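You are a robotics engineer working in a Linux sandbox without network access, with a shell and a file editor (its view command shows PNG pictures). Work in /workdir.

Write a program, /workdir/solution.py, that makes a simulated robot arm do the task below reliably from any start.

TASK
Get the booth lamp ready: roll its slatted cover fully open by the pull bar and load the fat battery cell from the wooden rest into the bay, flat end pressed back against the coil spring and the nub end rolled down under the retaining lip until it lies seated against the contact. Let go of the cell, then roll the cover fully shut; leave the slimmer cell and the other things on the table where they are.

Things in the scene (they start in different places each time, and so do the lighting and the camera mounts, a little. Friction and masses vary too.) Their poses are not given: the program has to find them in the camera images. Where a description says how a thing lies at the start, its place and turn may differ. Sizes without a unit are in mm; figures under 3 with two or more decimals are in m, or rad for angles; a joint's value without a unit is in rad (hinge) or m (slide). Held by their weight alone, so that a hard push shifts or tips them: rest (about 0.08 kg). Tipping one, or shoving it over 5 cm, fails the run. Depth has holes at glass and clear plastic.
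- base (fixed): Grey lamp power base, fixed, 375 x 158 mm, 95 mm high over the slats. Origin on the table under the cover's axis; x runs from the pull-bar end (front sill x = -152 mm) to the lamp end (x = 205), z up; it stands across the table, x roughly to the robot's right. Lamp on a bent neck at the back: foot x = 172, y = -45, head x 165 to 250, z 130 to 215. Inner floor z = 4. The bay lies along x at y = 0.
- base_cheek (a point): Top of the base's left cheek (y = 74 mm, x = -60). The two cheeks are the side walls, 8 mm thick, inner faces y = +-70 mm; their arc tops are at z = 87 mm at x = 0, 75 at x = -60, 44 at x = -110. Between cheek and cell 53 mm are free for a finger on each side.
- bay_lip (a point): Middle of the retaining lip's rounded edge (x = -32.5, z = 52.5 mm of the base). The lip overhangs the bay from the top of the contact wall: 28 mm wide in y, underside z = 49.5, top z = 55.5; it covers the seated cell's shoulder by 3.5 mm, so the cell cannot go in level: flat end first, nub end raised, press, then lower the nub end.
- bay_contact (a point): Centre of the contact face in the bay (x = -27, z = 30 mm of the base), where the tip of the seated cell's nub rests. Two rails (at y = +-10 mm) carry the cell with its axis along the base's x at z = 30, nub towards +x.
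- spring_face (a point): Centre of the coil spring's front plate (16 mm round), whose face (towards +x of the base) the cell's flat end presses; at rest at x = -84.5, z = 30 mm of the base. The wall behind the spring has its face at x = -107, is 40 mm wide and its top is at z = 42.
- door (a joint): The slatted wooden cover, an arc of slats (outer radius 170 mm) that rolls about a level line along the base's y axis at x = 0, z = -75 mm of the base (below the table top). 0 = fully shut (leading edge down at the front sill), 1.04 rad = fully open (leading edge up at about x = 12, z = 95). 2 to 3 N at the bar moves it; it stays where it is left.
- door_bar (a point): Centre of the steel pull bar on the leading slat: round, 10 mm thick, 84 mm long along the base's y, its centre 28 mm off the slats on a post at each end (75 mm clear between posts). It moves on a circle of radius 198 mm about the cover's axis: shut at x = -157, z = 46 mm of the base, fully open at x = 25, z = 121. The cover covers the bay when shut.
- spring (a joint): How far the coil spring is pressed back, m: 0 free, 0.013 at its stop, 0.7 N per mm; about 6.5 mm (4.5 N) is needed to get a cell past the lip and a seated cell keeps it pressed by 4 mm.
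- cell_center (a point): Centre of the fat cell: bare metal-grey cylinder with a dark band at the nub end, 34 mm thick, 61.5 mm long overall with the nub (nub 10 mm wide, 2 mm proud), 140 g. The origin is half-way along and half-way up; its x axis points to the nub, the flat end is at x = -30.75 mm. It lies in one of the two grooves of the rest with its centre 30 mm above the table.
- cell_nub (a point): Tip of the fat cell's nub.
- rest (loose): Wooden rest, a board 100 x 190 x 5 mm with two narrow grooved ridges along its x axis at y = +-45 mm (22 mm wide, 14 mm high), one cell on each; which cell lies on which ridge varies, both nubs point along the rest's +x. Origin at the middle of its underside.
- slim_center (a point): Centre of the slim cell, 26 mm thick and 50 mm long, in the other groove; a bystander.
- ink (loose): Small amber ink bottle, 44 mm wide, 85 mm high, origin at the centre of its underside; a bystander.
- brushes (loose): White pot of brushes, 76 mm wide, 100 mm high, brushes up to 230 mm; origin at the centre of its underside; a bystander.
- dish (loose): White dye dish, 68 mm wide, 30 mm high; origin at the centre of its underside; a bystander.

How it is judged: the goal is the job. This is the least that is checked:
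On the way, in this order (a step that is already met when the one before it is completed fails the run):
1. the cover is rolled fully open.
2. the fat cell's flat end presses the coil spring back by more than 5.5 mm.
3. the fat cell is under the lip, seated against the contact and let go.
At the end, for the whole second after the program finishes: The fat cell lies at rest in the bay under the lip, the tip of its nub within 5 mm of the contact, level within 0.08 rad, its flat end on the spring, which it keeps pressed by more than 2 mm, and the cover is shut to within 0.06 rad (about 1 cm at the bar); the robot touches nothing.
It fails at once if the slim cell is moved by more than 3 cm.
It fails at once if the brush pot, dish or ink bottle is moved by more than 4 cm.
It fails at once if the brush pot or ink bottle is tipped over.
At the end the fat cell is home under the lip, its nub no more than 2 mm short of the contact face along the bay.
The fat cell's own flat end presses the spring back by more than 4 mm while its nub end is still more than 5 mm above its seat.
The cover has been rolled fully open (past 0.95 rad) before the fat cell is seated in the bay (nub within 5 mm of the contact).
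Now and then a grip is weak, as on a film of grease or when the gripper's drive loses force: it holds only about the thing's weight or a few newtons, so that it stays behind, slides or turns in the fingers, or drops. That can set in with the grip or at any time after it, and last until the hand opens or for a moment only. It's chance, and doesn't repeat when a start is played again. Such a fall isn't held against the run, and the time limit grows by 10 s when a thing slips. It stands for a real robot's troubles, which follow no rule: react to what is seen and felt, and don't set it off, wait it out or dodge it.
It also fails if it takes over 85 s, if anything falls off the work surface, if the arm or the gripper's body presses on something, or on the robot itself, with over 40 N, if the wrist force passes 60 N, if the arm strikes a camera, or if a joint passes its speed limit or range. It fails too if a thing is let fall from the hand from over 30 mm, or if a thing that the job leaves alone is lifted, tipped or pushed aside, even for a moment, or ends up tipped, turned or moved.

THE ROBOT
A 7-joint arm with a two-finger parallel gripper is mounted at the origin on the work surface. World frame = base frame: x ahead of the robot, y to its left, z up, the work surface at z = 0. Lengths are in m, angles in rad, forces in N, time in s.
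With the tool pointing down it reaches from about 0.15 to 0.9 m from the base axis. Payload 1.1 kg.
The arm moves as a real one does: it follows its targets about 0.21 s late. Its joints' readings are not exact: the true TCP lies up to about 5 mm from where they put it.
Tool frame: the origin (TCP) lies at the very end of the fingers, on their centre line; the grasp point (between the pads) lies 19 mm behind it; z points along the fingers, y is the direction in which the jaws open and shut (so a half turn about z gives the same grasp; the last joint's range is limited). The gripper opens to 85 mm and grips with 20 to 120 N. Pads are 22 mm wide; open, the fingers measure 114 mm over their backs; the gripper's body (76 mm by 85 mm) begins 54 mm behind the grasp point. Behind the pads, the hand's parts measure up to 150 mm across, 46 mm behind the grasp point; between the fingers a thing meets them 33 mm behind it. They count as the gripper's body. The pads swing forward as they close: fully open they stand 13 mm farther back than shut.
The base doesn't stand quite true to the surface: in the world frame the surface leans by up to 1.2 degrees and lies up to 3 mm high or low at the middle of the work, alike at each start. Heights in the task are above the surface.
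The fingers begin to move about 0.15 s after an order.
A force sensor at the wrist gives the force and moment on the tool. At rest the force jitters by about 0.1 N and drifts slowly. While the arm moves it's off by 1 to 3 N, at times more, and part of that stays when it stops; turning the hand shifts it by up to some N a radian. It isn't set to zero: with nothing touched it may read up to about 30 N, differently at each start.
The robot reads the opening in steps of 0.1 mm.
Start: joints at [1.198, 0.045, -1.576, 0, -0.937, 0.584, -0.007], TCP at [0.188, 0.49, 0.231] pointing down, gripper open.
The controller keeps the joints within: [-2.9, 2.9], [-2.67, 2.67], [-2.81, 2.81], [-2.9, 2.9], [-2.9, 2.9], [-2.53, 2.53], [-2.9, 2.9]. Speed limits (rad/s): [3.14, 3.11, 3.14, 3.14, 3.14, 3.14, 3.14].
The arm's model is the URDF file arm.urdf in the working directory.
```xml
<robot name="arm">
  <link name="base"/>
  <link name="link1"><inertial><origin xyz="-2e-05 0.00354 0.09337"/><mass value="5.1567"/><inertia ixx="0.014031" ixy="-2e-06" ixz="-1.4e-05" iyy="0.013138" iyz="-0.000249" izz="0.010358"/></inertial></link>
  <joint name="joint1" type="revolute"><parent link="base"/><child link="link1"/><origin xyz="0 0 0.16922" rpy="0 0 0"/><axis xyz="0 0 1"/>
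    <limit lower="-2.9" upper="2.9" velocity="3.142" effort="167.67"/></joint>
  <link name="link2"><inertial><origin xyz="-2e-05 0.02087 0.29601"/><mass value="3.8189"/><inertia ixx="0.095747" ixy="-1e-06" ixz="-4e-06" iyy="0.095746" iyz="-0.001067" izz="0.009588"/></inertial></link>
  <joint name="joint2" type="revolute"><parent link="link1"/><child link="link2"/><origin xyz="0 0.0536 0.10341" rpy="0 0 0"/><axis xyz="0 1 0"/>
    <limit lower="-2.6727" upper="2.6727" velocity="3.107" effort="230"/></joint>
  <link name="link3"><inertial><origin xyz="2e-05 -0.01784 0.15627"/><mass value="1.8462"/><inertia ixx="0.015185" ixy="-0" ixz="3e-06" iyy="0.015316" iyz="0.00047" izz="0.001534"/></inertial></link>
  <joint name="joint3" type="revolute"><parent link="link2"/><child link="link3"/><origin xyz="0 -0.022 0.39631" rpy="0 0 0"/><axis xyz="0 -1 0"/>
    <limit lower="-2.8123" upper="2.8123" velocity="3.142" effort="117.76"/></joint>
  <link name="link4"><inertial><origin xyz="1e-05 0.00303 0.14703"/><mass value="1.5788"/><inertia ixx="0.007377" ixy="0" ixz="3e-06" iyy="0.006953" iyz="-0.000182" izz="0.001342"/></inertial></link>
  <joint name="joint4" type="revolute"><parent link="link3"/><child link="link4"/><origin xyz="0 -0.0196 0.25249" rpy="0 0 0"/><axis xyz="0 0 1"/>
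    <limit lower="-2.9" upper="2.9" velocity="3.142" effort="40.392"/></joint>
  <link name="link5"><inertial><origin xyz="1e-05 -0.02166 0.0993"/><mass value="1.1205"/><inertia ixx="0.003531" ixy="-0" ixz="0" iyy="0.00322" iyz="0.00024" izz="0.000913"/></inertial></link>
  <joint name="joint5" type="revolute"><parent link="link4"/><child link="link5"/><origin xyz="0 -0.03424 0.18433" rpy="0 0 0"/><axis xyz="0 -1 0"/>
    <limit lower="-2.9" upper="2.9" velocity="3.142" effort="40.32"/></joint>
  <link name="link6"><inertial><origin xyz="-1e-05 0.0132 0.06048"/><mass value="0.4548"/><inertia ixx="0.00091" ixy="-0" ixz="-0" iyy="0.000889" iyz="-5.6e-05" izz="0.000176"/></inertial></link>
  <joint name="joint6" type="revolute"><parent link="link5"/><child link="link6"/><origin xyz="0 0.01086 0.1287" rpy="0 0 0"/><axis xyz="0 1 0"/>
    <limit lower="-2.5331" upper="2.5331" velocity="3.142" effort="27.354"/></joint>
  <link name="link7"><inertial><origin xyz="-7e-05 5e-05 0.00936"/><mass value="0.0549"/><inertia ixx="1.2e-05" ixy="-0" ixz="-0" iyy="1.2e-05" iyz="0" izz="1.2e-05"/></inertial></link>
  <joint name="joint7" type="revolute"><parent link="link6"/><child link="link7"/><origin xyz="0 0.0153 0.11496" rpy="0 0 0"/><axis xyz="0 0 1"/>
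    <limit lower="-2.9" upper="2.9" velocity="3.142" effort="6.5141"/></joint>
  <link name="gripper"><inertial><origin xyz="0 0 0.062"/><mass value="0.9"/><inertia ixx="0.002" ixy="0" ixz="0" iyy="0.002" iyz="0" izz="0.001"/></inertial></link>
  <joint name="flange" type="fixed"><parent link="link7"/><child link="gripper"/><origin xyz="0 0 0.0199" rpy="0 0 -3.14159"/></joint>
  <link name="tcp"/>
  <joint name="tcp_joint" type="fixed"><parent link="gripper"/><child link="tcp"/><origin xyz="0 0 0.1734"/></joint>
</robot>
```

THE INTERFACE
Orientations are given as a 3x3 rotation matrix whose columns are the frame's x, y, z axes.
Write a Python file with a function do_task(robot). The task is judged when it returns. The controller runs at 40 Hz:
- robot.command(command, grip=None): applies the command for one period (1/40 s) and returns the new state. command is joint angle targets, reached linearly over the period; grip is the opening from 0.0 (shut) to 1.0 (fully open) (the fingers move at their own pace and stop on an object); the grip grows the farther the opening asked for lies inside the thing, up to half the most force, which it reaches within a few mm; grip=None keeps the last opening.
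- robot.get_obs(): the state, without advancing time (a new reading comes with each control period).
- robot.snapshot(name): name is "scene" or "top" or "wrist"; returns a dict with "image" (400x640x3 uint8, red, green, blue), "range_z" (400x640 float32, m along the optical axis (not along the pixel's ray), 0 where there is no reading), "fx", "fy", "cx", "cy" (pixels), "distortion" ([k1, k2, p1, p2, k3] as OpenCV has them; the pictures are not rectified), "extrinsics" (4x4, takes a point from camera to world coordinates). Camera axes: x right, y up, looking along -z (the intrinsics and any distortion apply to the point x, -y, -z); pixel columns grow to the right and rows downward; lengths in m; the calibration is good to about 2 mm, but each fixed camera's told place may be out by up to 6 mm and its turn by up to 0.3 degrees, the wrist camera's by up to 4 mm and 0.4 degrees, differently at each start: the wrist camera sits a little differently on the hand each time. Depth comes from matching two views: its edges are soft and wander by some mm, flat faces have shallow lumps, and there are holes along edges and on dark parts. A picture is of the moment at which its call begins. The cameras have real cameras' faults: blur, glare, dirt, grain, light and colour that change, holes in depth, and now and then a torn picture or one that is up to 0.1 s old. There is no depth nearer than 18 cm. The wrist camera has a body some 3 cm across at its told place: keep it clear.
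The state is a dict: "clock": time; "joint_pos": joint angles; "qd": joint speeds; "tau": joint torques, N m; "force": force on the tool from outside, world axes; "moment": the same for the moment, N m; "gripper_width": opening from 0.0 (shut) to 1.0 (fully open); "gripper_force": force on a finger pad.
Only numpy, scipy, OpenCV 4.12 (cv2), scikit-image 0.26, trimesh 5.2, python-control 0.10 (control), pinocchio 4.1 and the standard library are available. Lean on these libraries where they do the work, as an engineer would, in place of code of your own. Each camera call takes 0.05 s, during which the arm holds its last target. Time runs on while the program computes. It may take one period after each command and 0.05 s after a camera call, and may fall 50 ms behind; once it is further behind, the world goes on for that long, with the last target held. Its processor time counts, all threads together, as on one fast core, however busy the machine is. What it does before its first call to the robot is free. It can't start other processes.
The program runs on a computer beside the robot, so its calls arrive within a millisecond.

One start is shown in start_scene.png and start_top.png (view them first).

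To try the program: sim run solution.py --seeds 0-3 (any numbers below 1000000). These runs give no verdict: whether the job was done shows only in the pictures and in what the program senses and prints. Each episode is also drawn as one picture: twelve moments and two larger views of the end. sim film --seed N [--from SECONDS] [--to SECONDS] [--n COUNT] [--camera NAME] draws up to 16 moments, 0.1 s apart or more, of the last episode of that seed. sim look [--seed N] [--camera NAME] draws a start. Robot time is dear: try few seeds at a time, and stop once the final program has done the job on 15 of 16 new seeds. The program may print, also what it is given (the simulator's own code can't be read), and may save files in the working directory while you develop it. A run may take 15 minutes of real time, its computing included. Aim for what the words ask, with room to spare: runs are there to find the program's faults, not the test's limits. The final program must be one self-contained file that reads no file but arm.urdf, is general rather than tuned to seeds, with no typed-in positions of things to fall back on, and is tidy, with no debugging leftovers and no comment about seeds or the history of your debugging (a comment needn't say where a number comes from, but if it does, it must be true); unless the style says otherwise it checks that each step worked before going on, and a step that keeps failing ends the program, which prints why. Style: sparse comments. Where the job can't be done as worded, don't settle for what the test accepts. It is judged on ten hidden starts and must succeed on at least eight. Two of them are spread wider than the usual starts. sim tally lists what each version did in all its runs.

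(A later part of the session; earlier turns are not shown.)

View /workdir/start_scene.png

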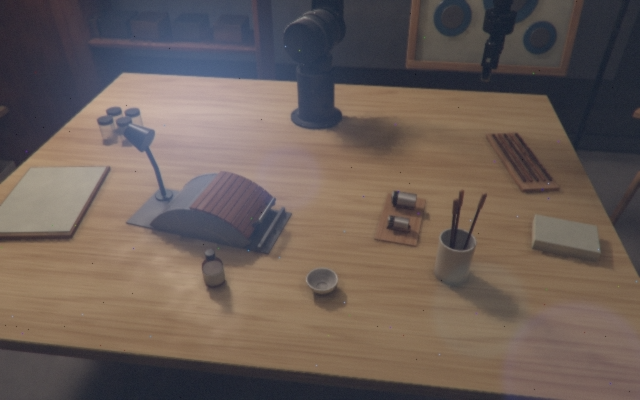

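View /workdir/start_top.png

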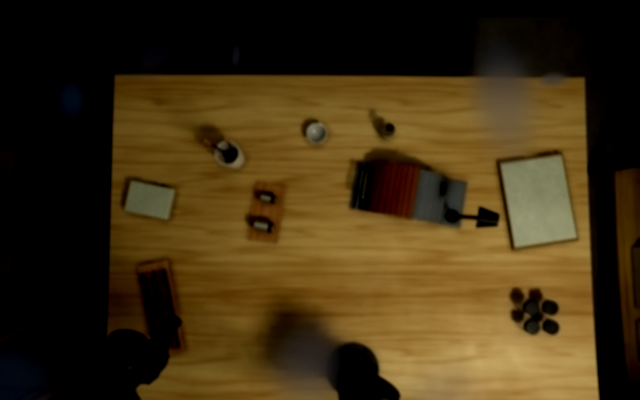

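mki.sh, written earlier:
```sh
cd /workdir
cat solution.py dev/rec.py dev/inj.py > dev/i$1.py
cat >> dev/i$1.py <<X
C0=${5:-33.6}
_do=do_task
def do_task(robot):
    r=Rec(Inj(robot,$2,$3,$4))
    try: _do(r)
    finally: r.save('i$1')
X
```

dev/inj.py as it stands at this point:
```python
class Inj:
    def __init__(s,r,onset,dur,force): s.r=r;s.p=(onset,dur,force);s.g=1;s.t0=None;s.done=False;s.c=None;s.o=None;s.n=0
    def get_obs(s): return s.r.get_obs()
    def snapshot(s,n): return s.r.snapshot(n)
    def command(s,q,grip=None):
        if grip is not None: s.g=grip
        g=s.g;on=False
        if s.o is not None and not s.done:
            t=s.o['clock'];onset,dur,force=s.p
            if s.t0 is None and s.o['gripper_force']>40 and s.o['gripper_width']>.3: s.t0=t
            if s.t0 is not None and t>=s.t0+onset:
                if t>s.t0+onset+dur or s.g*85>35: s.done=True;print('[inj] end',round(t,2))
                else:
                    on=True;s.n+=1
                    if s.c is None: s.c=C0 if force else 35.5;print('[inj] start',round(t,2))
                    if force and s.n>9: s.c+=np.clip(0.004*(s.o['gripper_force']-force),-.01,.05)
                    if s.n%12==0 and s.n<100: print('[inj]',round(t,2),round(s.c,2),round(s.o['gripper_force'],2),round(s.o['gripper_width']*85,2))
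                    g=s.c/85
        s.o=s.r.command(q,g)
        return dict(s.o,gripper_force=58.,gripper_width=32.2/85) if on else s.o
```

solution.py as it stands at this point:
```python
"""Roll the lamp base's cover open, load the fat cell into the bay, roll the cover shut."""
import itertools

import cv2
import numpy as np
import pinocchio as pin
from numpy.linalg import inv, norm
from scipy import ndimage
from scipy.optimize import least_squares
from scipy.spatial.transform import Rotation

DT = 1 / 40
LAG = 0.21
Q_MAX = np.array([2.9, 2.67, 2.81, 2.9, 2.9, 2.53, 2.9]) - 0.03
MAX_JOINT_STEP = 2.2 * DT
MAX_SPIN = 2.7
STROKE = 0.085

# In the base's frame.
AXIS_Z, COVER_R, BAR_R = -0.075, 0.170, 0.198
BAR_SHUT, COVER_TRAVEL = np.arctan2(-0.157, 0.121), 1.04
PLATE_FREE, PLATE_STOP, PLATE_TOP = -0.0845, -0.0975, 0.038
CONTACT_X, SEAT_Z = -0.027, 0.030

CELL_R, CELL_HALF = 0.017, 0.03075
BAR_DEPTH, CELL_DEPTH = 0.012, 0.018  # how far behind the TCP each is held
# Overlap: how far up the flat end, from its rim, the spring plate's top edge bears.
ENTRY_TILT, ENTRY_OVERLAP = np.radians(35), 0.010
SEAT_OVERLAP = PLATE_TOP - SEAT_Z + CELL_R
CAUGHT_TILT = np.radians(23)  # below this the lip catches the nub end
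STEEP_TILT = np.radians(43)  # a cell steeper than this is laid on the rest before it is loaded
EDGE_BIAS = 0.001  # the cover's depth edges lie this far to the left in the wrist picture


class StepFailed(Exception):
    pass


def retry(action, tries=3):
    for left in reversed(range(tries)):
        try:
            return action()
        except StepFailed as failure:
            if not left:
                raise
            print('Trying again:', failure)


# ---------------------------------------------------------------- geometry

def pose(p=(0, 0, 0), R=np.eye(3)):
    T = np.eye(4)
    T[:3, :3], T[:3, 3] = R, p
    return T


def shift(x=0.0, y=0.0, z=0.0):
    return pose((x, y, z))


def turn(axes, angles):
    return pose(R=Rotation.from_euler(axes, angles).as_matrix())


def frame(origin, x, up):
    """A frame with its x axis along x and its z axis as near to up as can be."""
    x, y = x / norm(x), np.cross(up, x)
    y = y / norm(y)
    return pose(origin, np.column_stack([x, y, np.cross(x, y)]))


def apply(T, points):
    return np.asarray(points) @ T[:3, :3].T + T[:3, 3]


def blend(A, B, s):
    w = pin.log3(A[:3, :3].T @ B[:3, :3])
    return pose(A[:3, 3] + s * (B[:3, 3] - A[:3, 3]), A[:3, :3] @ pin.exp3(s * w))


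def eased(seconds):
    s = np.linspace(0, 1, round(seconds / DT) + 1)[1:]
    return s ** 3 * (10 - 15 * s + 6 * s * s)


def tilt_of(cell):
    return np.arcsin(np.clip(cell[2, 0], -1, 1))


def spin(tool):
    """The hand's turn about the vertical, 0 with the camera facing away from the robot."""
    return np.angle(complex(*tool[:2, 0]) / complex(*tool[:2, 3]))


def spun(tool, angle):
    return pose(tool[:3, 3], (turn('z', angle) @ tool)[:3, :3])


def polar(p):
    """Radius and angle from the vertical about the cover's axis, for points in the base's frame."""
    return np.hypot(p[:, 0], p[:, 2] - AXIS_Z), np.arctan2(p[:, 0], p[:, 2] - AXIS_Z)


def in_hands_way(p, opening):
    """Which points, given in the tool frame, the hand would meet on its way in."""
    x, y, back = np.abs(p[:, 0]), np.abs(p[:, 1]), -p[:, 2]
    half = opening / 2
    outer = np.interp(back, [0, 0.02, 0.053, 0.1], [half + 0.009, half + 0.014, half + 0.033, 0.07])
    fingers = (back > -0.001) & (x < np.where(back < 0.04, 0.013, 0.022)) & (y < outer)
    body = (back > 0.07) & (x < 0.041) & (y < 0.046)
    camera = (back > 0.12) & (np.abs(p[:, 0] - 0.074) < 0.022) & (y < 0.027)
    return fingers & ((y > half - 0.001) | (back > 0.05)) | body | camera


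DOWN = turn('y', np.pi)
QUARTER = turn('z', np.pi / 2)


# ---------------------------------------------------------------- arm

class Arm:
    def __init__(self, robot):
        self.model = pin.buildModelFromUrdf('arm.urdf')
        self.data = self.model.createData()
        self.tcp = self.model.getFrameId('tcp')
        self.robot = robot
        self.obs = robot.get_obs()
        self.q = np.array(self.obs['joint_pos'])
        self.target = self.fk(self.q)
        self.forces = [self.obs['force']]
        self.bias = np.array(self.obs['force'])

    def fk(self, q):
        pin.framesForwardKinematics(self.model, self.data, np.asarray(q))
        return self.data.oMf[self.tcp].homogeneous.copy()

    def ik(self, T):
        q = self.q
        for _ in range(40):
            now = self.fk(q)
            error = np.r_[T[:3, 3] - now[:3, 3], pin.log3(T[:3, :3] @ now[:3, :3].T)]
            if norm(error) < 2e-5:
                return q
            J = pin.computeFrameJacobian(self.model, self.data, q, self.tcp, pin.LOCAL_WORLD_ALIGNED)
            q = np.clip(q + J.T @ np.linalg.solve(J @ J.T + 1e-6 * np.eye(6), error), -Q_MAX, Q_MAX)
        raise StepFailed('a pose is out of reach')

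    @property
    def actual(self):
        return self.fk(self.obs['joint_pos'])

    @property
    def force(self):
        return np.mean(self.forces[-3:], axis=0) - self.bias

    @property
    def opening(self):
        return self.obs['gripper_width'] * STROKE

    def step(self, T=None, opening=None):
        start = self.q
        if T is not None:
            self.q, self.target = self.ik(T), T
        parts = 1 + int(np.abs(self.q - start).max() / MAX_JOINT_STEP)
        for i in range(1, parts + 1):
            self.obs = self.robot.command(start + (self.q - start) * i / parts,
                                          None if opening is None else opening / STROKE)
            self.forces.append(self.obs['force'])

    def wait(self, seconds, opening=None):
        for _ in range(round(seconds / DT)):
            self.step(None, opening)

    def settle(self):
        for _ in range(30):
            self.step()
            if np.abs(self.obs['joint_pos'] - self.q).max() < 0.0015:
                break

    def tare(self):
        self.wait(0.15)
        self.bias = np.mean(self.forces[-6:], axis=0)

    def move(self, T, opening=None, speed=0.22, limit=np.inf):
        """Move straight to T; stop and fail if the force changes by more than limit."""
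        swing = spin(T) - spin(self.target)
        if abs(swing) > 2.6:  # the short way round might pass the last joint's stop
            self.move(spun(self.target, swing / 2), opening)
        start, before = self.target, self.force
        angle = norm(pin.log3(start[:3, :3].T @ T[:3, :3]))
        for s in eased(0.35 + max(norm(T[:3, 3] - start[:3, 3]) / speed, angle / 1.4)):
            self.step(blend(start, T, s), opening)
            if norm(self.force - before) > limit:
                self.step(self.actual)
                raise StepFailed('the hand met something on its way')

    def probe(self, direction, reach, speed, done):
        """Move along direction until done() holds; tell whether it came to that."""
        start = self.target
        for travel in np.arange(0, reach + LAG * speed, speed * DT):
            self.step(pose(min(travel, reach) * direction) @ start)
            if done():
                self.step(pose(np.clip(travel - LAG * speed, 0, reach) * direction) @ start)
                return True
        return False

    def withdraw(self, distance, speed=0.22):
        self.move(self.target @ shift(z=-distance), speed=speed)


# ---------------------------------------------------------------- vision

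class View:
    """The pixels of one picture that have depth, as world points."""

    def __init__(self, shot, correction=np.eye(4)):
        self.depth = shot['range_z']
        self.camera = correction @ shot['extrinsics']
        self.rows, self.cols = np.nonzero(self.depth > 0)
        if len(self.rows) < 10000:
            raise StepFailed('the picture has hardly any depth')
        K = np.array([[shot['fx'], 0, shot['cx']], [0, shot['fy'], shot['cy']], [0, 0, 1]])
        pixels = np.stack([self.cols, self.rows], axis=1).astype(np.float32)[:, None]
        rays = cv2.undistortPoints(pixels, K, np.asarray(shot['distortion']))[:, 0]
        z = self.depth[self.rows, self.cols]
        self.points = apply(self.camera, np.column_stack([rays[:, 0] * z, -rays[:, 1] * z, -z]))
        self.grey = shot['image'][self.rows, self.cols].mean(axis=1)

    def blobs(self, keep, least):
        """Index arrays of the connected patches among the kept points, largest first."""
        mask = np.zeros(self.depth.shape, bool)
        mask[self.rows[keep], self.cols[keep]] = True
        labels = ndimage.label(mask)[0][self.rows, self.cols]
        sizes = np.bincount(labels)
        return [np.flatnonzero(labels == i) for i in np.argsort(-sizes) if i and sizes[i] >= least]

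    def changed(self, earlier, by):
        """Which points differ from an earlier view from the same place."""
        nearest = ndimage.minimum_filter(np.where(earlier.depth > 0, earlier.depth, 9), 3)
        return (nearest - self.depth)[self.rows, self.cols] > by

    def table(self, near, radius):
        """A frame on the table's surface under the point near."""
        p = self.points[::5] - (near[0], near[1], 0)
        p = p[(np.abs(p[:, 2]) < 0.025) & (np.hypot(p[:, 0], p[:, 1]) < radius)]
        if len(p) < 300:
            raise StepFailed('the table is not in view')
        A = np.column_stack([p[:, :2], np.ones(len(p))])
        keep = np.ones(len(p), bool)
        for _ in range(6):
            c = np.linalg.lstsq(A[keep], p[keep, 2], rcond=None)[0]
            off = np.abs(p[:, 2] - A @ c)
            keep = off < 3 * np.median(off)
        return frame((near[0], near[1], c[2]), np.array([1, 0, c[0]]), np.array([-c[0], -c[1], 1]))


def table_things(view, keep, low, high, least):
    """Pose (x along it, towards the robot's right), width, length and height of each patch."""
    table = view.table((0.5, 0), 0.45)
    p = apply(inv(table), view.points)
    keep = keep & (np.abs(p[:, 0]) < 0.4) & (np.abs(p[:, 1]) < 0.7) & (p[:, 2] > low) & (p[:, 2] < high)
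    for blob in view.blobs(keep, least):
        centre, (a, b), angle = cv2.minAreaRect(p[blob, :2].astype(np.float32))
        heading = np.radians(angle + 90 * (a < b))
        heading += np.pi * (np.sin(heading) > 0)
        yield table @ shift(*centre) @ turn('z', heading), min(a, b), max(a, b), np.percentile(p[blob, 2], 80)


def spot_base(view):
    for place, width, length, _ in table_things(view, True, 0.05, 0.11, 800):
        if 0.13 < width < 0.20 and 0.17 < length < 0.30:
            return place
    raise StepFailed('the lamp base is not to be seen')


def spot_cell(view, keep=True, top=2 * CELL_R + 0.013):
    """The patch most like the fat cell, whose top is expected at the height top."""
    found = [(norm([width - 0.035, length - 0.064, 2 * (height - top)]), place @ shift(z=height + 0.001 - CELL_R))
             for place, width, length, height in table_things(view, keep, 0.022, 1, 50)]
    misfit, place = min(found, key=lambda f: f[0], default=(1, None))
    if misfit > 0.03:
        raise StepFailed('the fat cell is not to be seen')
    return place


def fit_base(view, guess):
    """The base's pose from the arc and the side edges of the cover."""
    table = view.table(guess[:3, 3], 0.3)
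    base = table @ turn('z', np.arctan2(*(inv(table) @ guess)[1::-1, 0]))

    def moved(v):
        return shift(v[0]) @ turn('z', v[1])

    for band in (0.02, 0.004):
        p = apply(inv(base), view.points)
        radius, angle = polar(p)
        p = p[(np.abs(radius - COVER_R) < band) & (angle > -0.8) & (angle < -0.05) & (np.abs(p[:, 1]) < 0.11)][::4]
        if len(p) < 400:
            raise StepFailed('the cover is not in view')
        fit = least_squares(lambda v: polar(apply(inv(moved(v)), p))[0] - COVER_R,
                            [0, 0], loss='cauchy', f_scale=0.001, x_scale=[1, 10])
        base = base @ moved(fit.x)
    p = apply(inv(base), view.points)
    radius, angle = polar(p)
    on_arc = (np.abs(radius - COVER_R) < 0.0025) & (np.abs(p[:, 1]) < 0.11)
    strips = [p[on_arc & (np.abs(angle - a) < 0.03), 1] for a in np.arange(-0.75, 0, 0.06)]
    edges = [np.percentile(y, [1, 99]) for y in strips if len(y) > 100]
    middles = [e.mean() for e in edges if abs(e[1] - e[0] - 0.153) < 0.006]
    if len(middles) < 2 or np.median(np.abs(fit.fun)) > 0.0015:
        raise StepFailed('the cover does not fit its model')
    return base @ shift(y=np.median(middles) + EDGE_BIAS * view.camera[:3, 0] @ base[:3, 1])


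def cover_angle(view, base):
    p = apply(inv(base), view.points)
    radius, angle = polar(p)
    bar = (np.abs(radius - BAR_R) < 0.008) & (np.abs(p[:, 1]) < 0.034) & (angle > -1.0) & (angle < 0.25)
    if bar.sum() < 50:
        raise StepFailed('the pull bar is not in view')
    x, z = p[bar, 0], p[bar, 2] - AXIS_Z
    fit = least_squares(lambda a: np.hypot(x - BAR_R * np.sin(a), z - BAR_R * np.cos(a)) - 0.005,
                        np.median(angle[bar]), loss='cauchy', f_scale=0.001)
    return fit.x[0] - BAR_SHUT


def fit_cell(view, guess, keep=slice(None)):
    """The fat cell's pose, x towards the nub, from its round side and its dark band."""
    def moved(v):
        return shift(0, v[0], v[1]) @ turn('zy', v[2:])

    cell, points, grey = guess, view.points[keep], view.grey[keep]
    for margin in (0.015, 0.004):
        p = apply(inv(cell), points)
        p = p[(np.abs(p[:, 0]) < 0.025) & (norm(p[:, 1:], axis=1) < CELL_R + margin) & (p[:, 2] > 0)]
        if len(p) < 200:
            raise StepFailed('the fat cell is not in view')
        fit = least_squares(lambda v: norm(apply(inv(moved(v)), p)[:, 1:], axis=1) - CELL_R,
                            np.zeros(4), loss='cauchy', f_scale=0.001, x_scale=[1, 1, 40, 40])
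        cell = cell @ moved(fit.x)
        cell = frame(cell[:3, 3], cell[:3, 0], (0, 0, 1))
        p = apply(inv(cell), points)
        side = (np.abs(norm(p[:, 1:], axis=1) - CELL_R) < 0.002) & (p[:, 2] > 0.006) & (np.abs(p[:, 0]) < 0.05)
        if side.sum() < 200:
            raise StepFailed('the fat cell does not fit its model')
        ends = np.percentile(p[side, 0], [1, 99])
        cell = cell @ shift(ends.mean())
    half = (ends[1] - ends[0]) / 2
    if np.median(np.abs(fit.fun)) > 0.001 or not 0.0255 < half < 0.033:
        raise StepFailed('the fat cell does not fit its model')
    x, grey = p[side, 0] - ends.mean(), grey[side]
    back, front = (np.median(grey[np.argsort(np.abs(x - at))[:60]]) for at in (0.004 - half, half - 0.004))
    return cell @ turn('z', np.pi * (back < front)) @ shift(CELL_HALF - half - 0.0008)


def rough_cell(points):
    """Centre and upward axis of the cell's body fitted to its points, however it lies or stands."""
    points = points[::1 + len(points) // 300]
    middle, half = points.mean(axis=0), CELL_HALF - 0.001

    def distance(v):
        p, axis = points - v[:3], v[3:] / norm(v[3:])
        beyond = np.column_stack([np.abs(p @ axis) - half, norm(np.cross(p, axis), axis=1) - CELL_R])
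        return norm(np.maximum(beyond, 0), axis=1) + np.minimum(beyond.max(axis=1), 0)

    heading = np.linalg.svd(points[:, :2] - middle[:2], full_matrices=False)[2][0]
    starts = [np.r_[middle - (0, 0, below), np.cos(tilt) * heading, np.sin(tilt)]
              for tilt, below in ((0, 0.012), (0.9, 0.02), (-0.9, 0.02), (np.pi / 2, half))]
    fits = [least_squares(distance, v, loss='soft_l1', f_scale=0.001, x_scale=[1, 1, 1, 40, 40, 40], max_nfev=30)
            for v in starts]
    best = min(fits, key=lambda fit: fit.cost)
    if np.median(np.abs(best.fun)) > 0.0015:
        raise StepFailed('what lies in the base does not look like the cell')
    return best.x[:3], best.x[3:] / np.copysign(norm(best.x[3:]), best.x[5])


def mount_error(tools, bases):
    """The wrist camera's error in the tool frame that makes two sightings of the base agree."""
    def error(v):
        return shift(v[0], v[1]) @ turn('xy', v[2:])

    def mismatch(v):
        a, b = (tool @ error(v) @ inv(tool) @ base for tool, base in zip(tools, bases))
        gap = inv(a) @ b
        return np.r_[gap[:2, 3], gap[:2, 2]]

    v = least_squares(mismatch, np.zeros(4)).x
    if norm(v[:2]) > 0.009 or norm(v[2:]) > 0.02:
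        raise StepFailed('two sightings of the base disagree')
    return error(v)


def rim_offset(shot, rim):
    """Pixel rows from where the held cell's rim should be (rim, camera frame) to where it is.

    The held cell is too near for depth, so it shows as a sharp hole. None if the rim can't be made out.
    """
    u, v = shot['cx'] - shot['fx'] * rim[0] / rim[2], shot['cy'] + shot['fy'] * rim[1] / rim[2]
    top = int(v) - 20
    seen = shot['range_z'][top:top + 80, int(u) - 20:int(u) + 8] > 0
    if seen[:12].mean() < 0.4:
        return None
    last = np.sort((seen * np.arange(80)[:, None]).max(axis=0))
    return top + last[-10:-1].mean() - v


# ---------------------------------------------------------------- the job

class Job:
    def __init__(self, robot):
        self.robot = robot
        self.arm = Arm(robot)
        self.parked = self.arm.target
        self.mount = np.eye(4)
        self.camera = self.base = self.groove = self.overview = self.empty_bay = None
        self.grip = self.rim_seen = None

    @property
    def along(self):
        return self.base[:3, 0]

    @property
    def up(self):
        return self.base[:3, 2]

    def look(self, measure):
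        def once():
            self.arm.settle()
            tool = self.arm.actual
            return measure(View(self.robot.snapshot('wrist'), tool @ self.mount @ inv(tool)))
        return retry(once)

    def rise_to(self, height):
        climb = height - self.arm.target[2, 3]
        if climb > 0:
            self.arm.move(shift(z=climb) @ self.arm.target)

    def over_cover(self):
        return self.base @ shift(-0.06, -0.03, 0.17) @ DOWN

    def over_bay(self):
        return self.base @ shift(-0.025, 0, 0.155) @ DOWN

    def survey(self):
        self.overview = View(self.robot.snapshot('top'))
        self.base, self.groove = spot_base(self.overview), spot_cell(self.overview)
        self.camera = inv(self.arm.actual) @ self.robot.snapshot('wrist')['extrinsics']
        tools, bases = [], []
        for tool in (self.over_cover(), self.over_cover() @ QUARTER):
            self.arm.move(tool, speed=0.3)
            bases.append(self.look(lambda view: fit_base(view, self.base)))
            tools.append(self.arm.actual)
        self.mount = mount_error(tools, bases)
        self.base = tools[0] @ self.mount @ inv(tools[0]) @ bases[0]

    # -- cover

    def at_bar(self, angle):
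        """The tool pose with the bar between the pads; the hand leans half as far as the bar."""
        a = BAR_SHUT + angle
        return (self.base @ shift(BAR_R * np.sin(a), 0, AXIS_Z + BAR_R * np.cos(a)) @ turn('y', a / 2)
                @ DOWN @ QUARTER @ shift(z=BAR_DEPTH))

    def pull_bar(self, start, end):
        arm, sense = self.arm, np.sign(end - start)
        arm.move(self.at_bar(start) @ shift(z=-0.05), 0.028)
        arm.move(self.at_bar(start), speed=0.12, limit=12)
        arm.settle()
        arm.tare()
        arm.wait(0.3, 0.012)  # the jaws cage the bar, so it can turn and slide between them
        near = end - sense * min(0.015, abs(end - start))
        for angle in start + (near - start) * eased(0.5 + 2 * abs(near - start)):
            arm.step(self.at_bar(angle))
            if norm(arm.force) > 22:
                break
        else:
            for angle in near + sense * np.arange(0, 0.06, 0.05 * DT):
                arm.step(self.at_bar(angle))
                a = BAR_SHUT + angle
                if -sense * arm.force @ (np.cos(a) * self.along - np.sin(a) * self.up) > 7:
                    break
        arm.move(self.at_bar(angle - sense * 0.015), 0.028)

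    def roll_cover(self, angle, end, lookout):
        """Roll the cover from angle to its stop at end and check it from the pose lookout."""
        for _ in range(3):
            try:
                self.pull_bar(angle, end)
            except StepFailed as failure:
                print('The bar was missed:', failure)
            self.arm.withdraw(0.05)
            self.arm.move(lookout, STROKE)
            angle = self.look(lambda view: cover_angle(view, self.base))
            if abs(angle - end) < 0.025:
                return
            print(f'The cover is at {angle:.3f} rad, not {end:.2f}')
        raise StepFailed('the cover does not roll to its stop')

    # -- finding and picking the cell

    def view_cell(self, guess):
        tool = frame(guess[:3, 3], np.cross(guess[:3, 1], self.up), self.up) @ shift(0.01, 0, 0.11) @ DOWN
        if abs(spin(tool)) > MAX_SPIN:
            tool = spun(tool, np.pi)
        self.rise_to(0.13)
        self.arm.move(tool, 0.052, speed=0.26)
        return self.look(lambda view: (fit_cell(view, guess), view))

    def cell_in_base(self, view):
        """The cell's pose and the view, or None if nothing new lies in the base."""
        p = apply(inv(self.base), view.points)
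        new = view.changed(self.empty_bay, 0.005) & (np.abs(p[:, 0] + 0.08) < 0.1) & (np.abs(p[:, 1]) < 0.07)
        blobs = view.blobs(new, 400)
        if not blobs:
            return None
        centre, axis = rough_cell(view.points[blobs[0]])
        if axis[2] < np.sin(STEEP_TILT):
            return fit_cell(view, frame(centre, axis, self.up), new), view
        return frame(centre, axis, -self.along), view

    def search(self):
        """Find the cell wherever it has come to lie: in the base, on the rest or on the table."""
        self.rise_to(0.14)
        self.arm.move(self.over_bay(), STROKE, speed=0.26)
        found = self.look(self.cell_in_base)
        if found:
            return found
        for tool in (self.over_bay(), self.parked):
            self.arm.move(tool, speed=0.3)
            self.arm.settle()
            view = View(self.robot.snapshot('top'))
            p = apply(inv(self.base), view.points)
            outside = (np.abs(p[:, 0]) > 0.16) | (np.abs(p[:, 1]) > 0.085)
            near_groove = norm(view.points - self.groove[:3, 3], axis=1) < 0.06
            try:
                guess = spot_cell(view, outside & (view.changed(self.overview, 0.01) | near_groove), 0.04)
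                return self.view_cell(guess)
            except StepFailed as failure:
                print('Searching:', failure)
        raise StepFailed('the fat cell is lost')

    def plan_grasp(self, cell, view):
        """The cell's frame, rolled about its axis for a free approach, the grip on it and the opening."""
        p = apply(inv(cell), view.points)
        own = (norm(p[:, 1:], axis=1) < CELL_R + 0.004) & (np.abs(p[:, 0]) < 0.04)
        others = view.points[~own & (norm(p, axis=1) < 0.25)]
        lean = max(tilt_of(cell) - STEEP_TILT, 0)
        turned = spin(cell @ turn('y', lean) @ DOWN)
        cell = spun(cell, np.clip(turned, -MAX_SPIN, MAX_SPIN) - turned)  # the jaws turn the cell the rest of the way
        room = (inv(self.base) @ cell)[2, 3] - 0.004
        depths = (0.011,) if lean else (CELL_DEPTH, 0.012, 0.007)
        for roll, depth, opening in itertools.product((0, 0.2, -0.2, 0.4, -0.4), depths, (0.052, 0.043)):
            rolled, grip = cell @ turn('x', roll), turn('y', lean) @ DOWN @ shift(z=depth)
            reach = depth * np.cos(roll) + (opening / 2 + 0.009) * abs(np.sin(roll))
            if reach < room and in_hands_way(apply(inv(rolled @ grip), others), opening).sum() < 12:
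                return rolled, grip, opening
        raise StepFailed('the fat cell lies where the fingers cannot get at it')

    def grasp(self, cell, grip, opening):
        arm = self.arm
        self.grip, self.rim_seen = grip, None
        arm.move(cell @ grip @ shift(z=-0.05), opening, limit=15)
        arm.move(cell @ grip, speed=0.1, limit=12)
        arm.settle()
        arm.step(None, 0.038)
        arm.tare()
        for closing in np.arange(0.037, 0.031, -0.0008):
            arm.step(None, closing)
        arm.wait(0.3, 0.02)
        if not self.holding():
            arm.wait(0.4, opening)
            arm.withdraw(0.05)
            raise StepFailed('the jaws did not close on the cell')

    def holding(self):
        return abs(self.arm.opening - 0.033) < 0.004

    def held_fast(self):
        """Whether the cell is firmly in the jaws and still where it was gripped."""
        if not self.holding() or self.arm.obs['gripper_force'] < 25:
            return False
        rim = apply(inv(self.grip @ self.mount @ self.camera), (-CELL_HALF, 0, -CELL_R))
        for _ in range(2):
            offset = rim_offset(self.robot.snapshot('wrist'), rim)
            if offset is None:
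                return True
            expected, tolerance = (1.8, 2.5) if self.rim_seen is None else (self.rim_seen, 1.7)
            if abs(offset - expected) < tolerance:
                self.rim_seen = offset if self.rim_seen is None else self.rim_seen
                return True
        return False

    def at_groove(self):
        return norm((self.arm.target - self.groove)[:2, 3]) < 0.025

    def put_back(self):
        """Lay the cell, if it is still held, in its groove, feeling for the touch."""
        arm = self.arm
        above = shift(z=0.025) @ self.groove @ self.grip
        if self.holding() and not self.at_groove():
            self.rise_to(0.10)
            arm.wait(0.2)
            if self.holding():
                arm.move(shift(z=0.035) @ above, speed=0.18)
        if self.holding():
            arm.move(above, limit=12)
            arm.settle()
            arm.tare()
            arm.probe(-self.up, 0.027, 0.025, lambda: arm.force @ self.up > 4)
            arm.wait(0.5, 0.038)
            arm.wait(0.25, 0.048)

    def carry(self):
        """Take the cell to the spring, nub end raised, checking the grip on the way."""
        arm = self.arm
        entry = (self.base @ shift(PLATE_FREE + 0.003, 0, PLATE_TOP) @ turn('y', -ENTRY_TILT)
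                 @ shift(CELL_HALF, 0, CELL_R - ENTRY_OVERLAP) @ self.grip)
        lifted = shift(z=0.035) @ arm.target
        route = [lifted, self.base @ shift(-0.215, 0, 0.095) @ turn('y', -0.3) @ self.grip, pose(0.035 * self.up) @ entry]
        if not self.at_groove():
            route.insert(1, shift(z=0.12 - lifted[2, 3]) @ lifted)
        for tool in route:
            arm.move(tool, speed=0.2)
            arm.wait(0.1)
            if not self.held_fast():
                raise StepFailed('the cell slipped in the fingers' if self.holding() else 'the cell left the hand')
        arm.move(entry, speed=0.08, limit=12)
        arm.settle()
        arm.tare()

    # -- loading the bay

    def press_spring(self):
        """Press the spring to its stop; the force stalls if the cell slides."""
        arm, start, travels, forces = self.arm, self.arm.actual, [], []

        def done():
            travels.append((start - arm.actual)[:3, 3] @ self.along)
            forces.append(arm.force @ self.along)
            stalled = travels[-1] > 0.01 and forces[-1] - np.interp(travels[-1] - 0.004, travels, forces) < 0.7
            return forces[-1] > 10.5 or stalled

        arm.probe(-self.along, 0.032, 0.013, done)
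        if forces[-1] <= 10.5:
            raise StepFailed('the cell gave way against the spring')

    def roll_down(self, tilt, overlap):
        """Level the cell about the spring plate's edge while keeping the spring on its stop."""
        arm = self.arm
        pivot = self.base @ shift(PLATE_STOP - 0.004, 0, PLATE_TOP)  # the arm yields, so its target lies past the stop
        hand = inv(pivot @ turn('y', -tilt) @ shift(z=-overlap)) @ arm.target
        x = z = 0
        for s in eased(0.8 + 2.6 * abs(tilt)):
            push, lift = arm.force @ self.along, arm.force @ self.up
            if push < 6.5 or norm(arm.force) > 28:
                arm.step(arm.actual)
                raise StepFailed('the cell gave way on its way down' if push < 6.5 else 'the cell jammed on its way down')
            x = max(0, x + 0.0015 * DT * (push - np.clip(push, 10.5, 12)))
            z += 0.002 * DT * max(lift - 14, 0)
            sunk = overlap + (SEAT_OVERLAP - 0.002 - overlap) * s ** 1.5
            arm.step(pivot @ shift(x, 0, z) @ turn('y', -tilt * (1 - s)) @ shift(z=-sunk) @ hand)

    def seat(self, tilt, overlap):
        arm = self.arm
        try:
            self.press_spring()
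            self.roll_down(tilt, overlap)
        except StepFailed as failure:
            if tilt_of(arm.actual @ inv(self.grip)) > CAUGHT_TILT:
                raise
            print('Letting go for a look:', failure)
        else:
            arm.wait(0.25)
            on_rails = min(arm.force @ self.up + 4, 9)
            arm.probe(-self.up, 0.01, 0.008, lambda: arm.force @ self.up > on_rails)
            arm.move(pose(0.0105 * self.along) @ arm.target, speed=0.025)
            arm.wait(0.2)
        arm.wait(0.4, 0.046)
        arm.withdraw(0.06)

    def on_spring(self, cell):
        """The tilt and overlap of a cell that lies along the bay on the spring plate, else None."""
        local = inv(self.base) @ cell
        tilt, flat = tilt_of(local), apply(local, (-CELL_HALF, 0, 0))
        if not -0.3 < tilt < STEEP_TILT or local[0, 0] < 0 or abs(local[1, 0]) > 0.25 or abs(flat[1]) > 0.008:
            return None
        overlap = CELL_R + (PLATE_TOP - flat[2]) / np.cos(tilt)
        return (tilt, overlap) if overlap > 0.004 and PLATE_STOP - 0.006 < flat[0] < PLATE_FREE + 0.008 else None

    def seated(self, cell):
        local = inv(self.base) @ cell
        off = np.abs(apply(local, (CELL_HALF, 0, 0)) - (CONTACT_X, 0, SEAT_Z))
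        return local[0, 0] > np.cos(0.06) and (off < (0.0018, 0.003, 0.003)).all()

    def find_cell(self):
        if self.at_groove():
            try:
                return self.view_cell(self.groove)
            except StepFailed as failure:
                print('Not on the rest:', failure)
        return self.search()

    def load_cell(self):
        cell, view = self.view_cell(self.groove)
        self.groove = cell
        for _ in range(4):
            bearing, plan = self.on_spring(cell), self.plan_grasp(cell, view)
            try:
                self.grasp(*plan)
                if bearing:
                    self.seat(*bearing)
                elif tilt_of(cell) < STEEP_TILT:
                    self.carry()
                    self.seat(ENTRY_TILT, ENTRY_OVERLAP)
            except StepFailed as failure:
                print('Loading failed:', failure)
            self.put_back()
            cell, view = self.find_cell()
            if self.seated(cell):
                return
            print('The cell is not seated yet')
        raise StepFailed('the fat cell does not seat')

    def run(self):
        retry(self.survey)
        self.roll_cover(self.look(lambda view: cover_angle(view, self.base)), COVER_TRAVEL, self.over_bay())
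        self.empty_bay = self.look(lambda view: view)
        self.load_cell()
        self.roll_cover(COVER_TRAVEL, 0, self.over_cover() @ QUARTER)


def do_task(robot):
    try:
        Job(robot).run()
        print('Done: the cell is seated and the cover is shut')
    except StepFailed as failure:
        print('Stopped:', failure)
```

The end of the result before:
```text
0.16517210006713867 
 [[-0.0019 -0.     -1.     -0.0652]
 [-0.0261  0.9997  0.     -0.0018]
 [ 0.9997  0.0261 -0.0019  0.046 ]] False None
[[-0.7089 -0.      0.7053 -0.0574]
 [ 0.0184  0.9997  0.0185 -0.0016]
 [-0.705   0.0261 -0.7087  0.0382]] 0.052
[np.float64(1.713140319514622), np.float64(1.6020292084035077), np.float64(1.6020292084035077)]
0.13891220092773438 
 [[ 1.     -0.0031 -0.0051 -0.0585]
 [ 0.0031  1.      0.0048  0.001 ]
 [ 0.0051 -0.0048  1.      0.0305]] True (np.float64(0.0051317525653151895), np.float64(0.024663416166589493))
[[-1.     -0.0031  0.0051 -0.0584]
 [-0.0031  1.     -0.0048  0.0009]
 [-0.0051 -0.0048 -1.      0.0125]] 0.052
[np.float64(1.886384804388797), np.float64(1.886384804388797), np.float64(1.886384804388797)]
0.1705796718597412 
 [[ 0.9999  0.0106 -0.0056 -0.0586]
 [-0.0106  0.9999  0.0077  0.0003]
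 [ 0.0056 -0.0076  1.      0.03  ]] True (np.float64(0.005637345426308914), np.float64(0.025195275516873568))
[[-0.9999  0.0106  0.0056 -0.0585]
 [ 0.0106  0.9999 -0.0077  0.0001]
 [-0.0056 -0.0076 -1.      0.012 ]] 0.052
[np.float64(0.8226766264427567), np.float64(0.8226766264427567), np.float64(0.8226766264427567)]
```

```bash
cd /workdir; python - <<'E'
s=open('solution.py').read()
def rep(a,b):
    global s
    assert a in s,a
    s=s.replace(a,b)
rep("(0.0018, 0.003, 0.003)","(0.0024, 0.003, 0.003)")
rep("above = shift(z=0.025) @ self.groove","above = shift(z=0.035) @ self.groove")
rep("arm.move(shift(z=0.035) @ above, speed=0.18)","arm.move(shift(z=0.03) @ above, speed=0.18)")
rep("arm.move(above, limit=12)","arm.move(above)")
rep("arm.probe(-self.up, 0.027, 0.025,","arm.probe(-self.up, 0.037, 0.03,")
open('solution.py','w').write(s)
s=open('dev/inj.py').read()
rep("    def snapshot(s,n): return s.r.snapshot(n)","""    k=0
    def snapshot(s,n):
        if s.t0 is not None:
            s.k+=1
            if s.k==3 and s.p[0]>=100: s.t0=s.o['clock']-100
        return s.r.snapshot(n)""")
rep("s.n%12==0 and s.n<100","s.n%30==0 and s.n<70")
open('dev/inj.py','w').write(s)
E
sh dev/mki.sh 2 100.3 99 2.5 33.68; sh dev/mki.sh 4 104.05 99 2 33.7; sh dev/mki.sh 5 101.5 0.5 0;sh dev/mki.sh 6 103.4 99 2 33.7
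sim run dev/i2.py --seeds 10 & sim run dev/i4.py --seeds 12 & sim run dev/i5.py --seeds 13 & sim run dev/i6.py --seeds 14 & wait
```

```text
seed 10: ran (59.77 s, 0.72 s of it while the program computed)
  peaks (forces smoothed over 0.04 s; joint_speed as a share of its limit): {'wrist_N': 29.28, 'joint_speed': 0.58}
  printed:
    [inj] start 22.83
    [inj] 23.56 33.72 2.47 33.76
    [inj] 24.31 33.71 2.41 33.76
    Loading failed: the cell gave way against the spring
    [inj] end 30.58
    The cell is not seated yet
    Done: the cell is seated and the cover is shut
    data/i2_217138235.pkl
seed 10 drawn, picture: /workdir/pics/film_20_10.png
1 run
seed 13: ran (64.36 s, 0.46 s of it while the program computed)
  peaks (forces smoothed over 0.04 s; joint_speed as a share of its limit): {'wrist_N': 27.1, 'joint_speed': 0.58}
  printed:
    [inj] start 23.78
    [inj] end 24.28
    Loading failed: the cell gave way against the spring
    Trying again: the fat cell is not in view
    Trying again: the fat cell is not in view
    Not on the rest: the fat cell is not in view
    The cell is not seated yet
    Done: the cell is seated and the cover is shut
    data/i5_217152277.pkl
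seed 13 drawn, picture: /workdir/pics/film_19_13.png
1 run
seed 12: ran (71.47 s, 0.69 s of it while the program computed)
  peaks (forces smoothed over 0.04 s; joint_speed as a share of its limit): {'wrist_N': 26.56, 'joint_speed': 0.58}
  printed:
    [inj] start 25.19
    Loading failed: the cell gave way on its way down
    [inj] 25.92 33.73 1.91 33.76
    [inj] 26.67 33.72 1.9 33.76
    [inj] end 30.54
    The cell is not seated yet
    Loading failed: the cell slipped in the fingers
    The cell is not seated yet
    Done: the cell is seated and the cover is shut
    data/i4_217163058.pkl
seed 12 drawn, picture: /workdir/pics/film_21_12.png
1 run
seed 14: ran (80.59 s, 0.84 s of it while the program computed)
  peaks (forces smoothed over 0.04 s; joint_speed as a share of its limit): {'wrist_N': 36.07, 'joint_speed': 0.58}
  printed:
    Loading failed: the cell slipped in the fingers
    The cell is not seated yet
    [inj] start 27.14
    [inj] 27.87 33.73 2.0 33.76
    [inj] 28.67 33.72 1.95 33.76
    Loading failed: the cell gave way against the spring
    [inj] end 37.74
    The cell is not seated yet
    Loading failed: the cell slipped in the fingers
    The cell is not seated yet
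    Done: the cell is seated and the cover is shut
    data/i6_217181052.pkl
seed 14 drawn, picture: /workdir/pics/film_22_14.png
1 run
```

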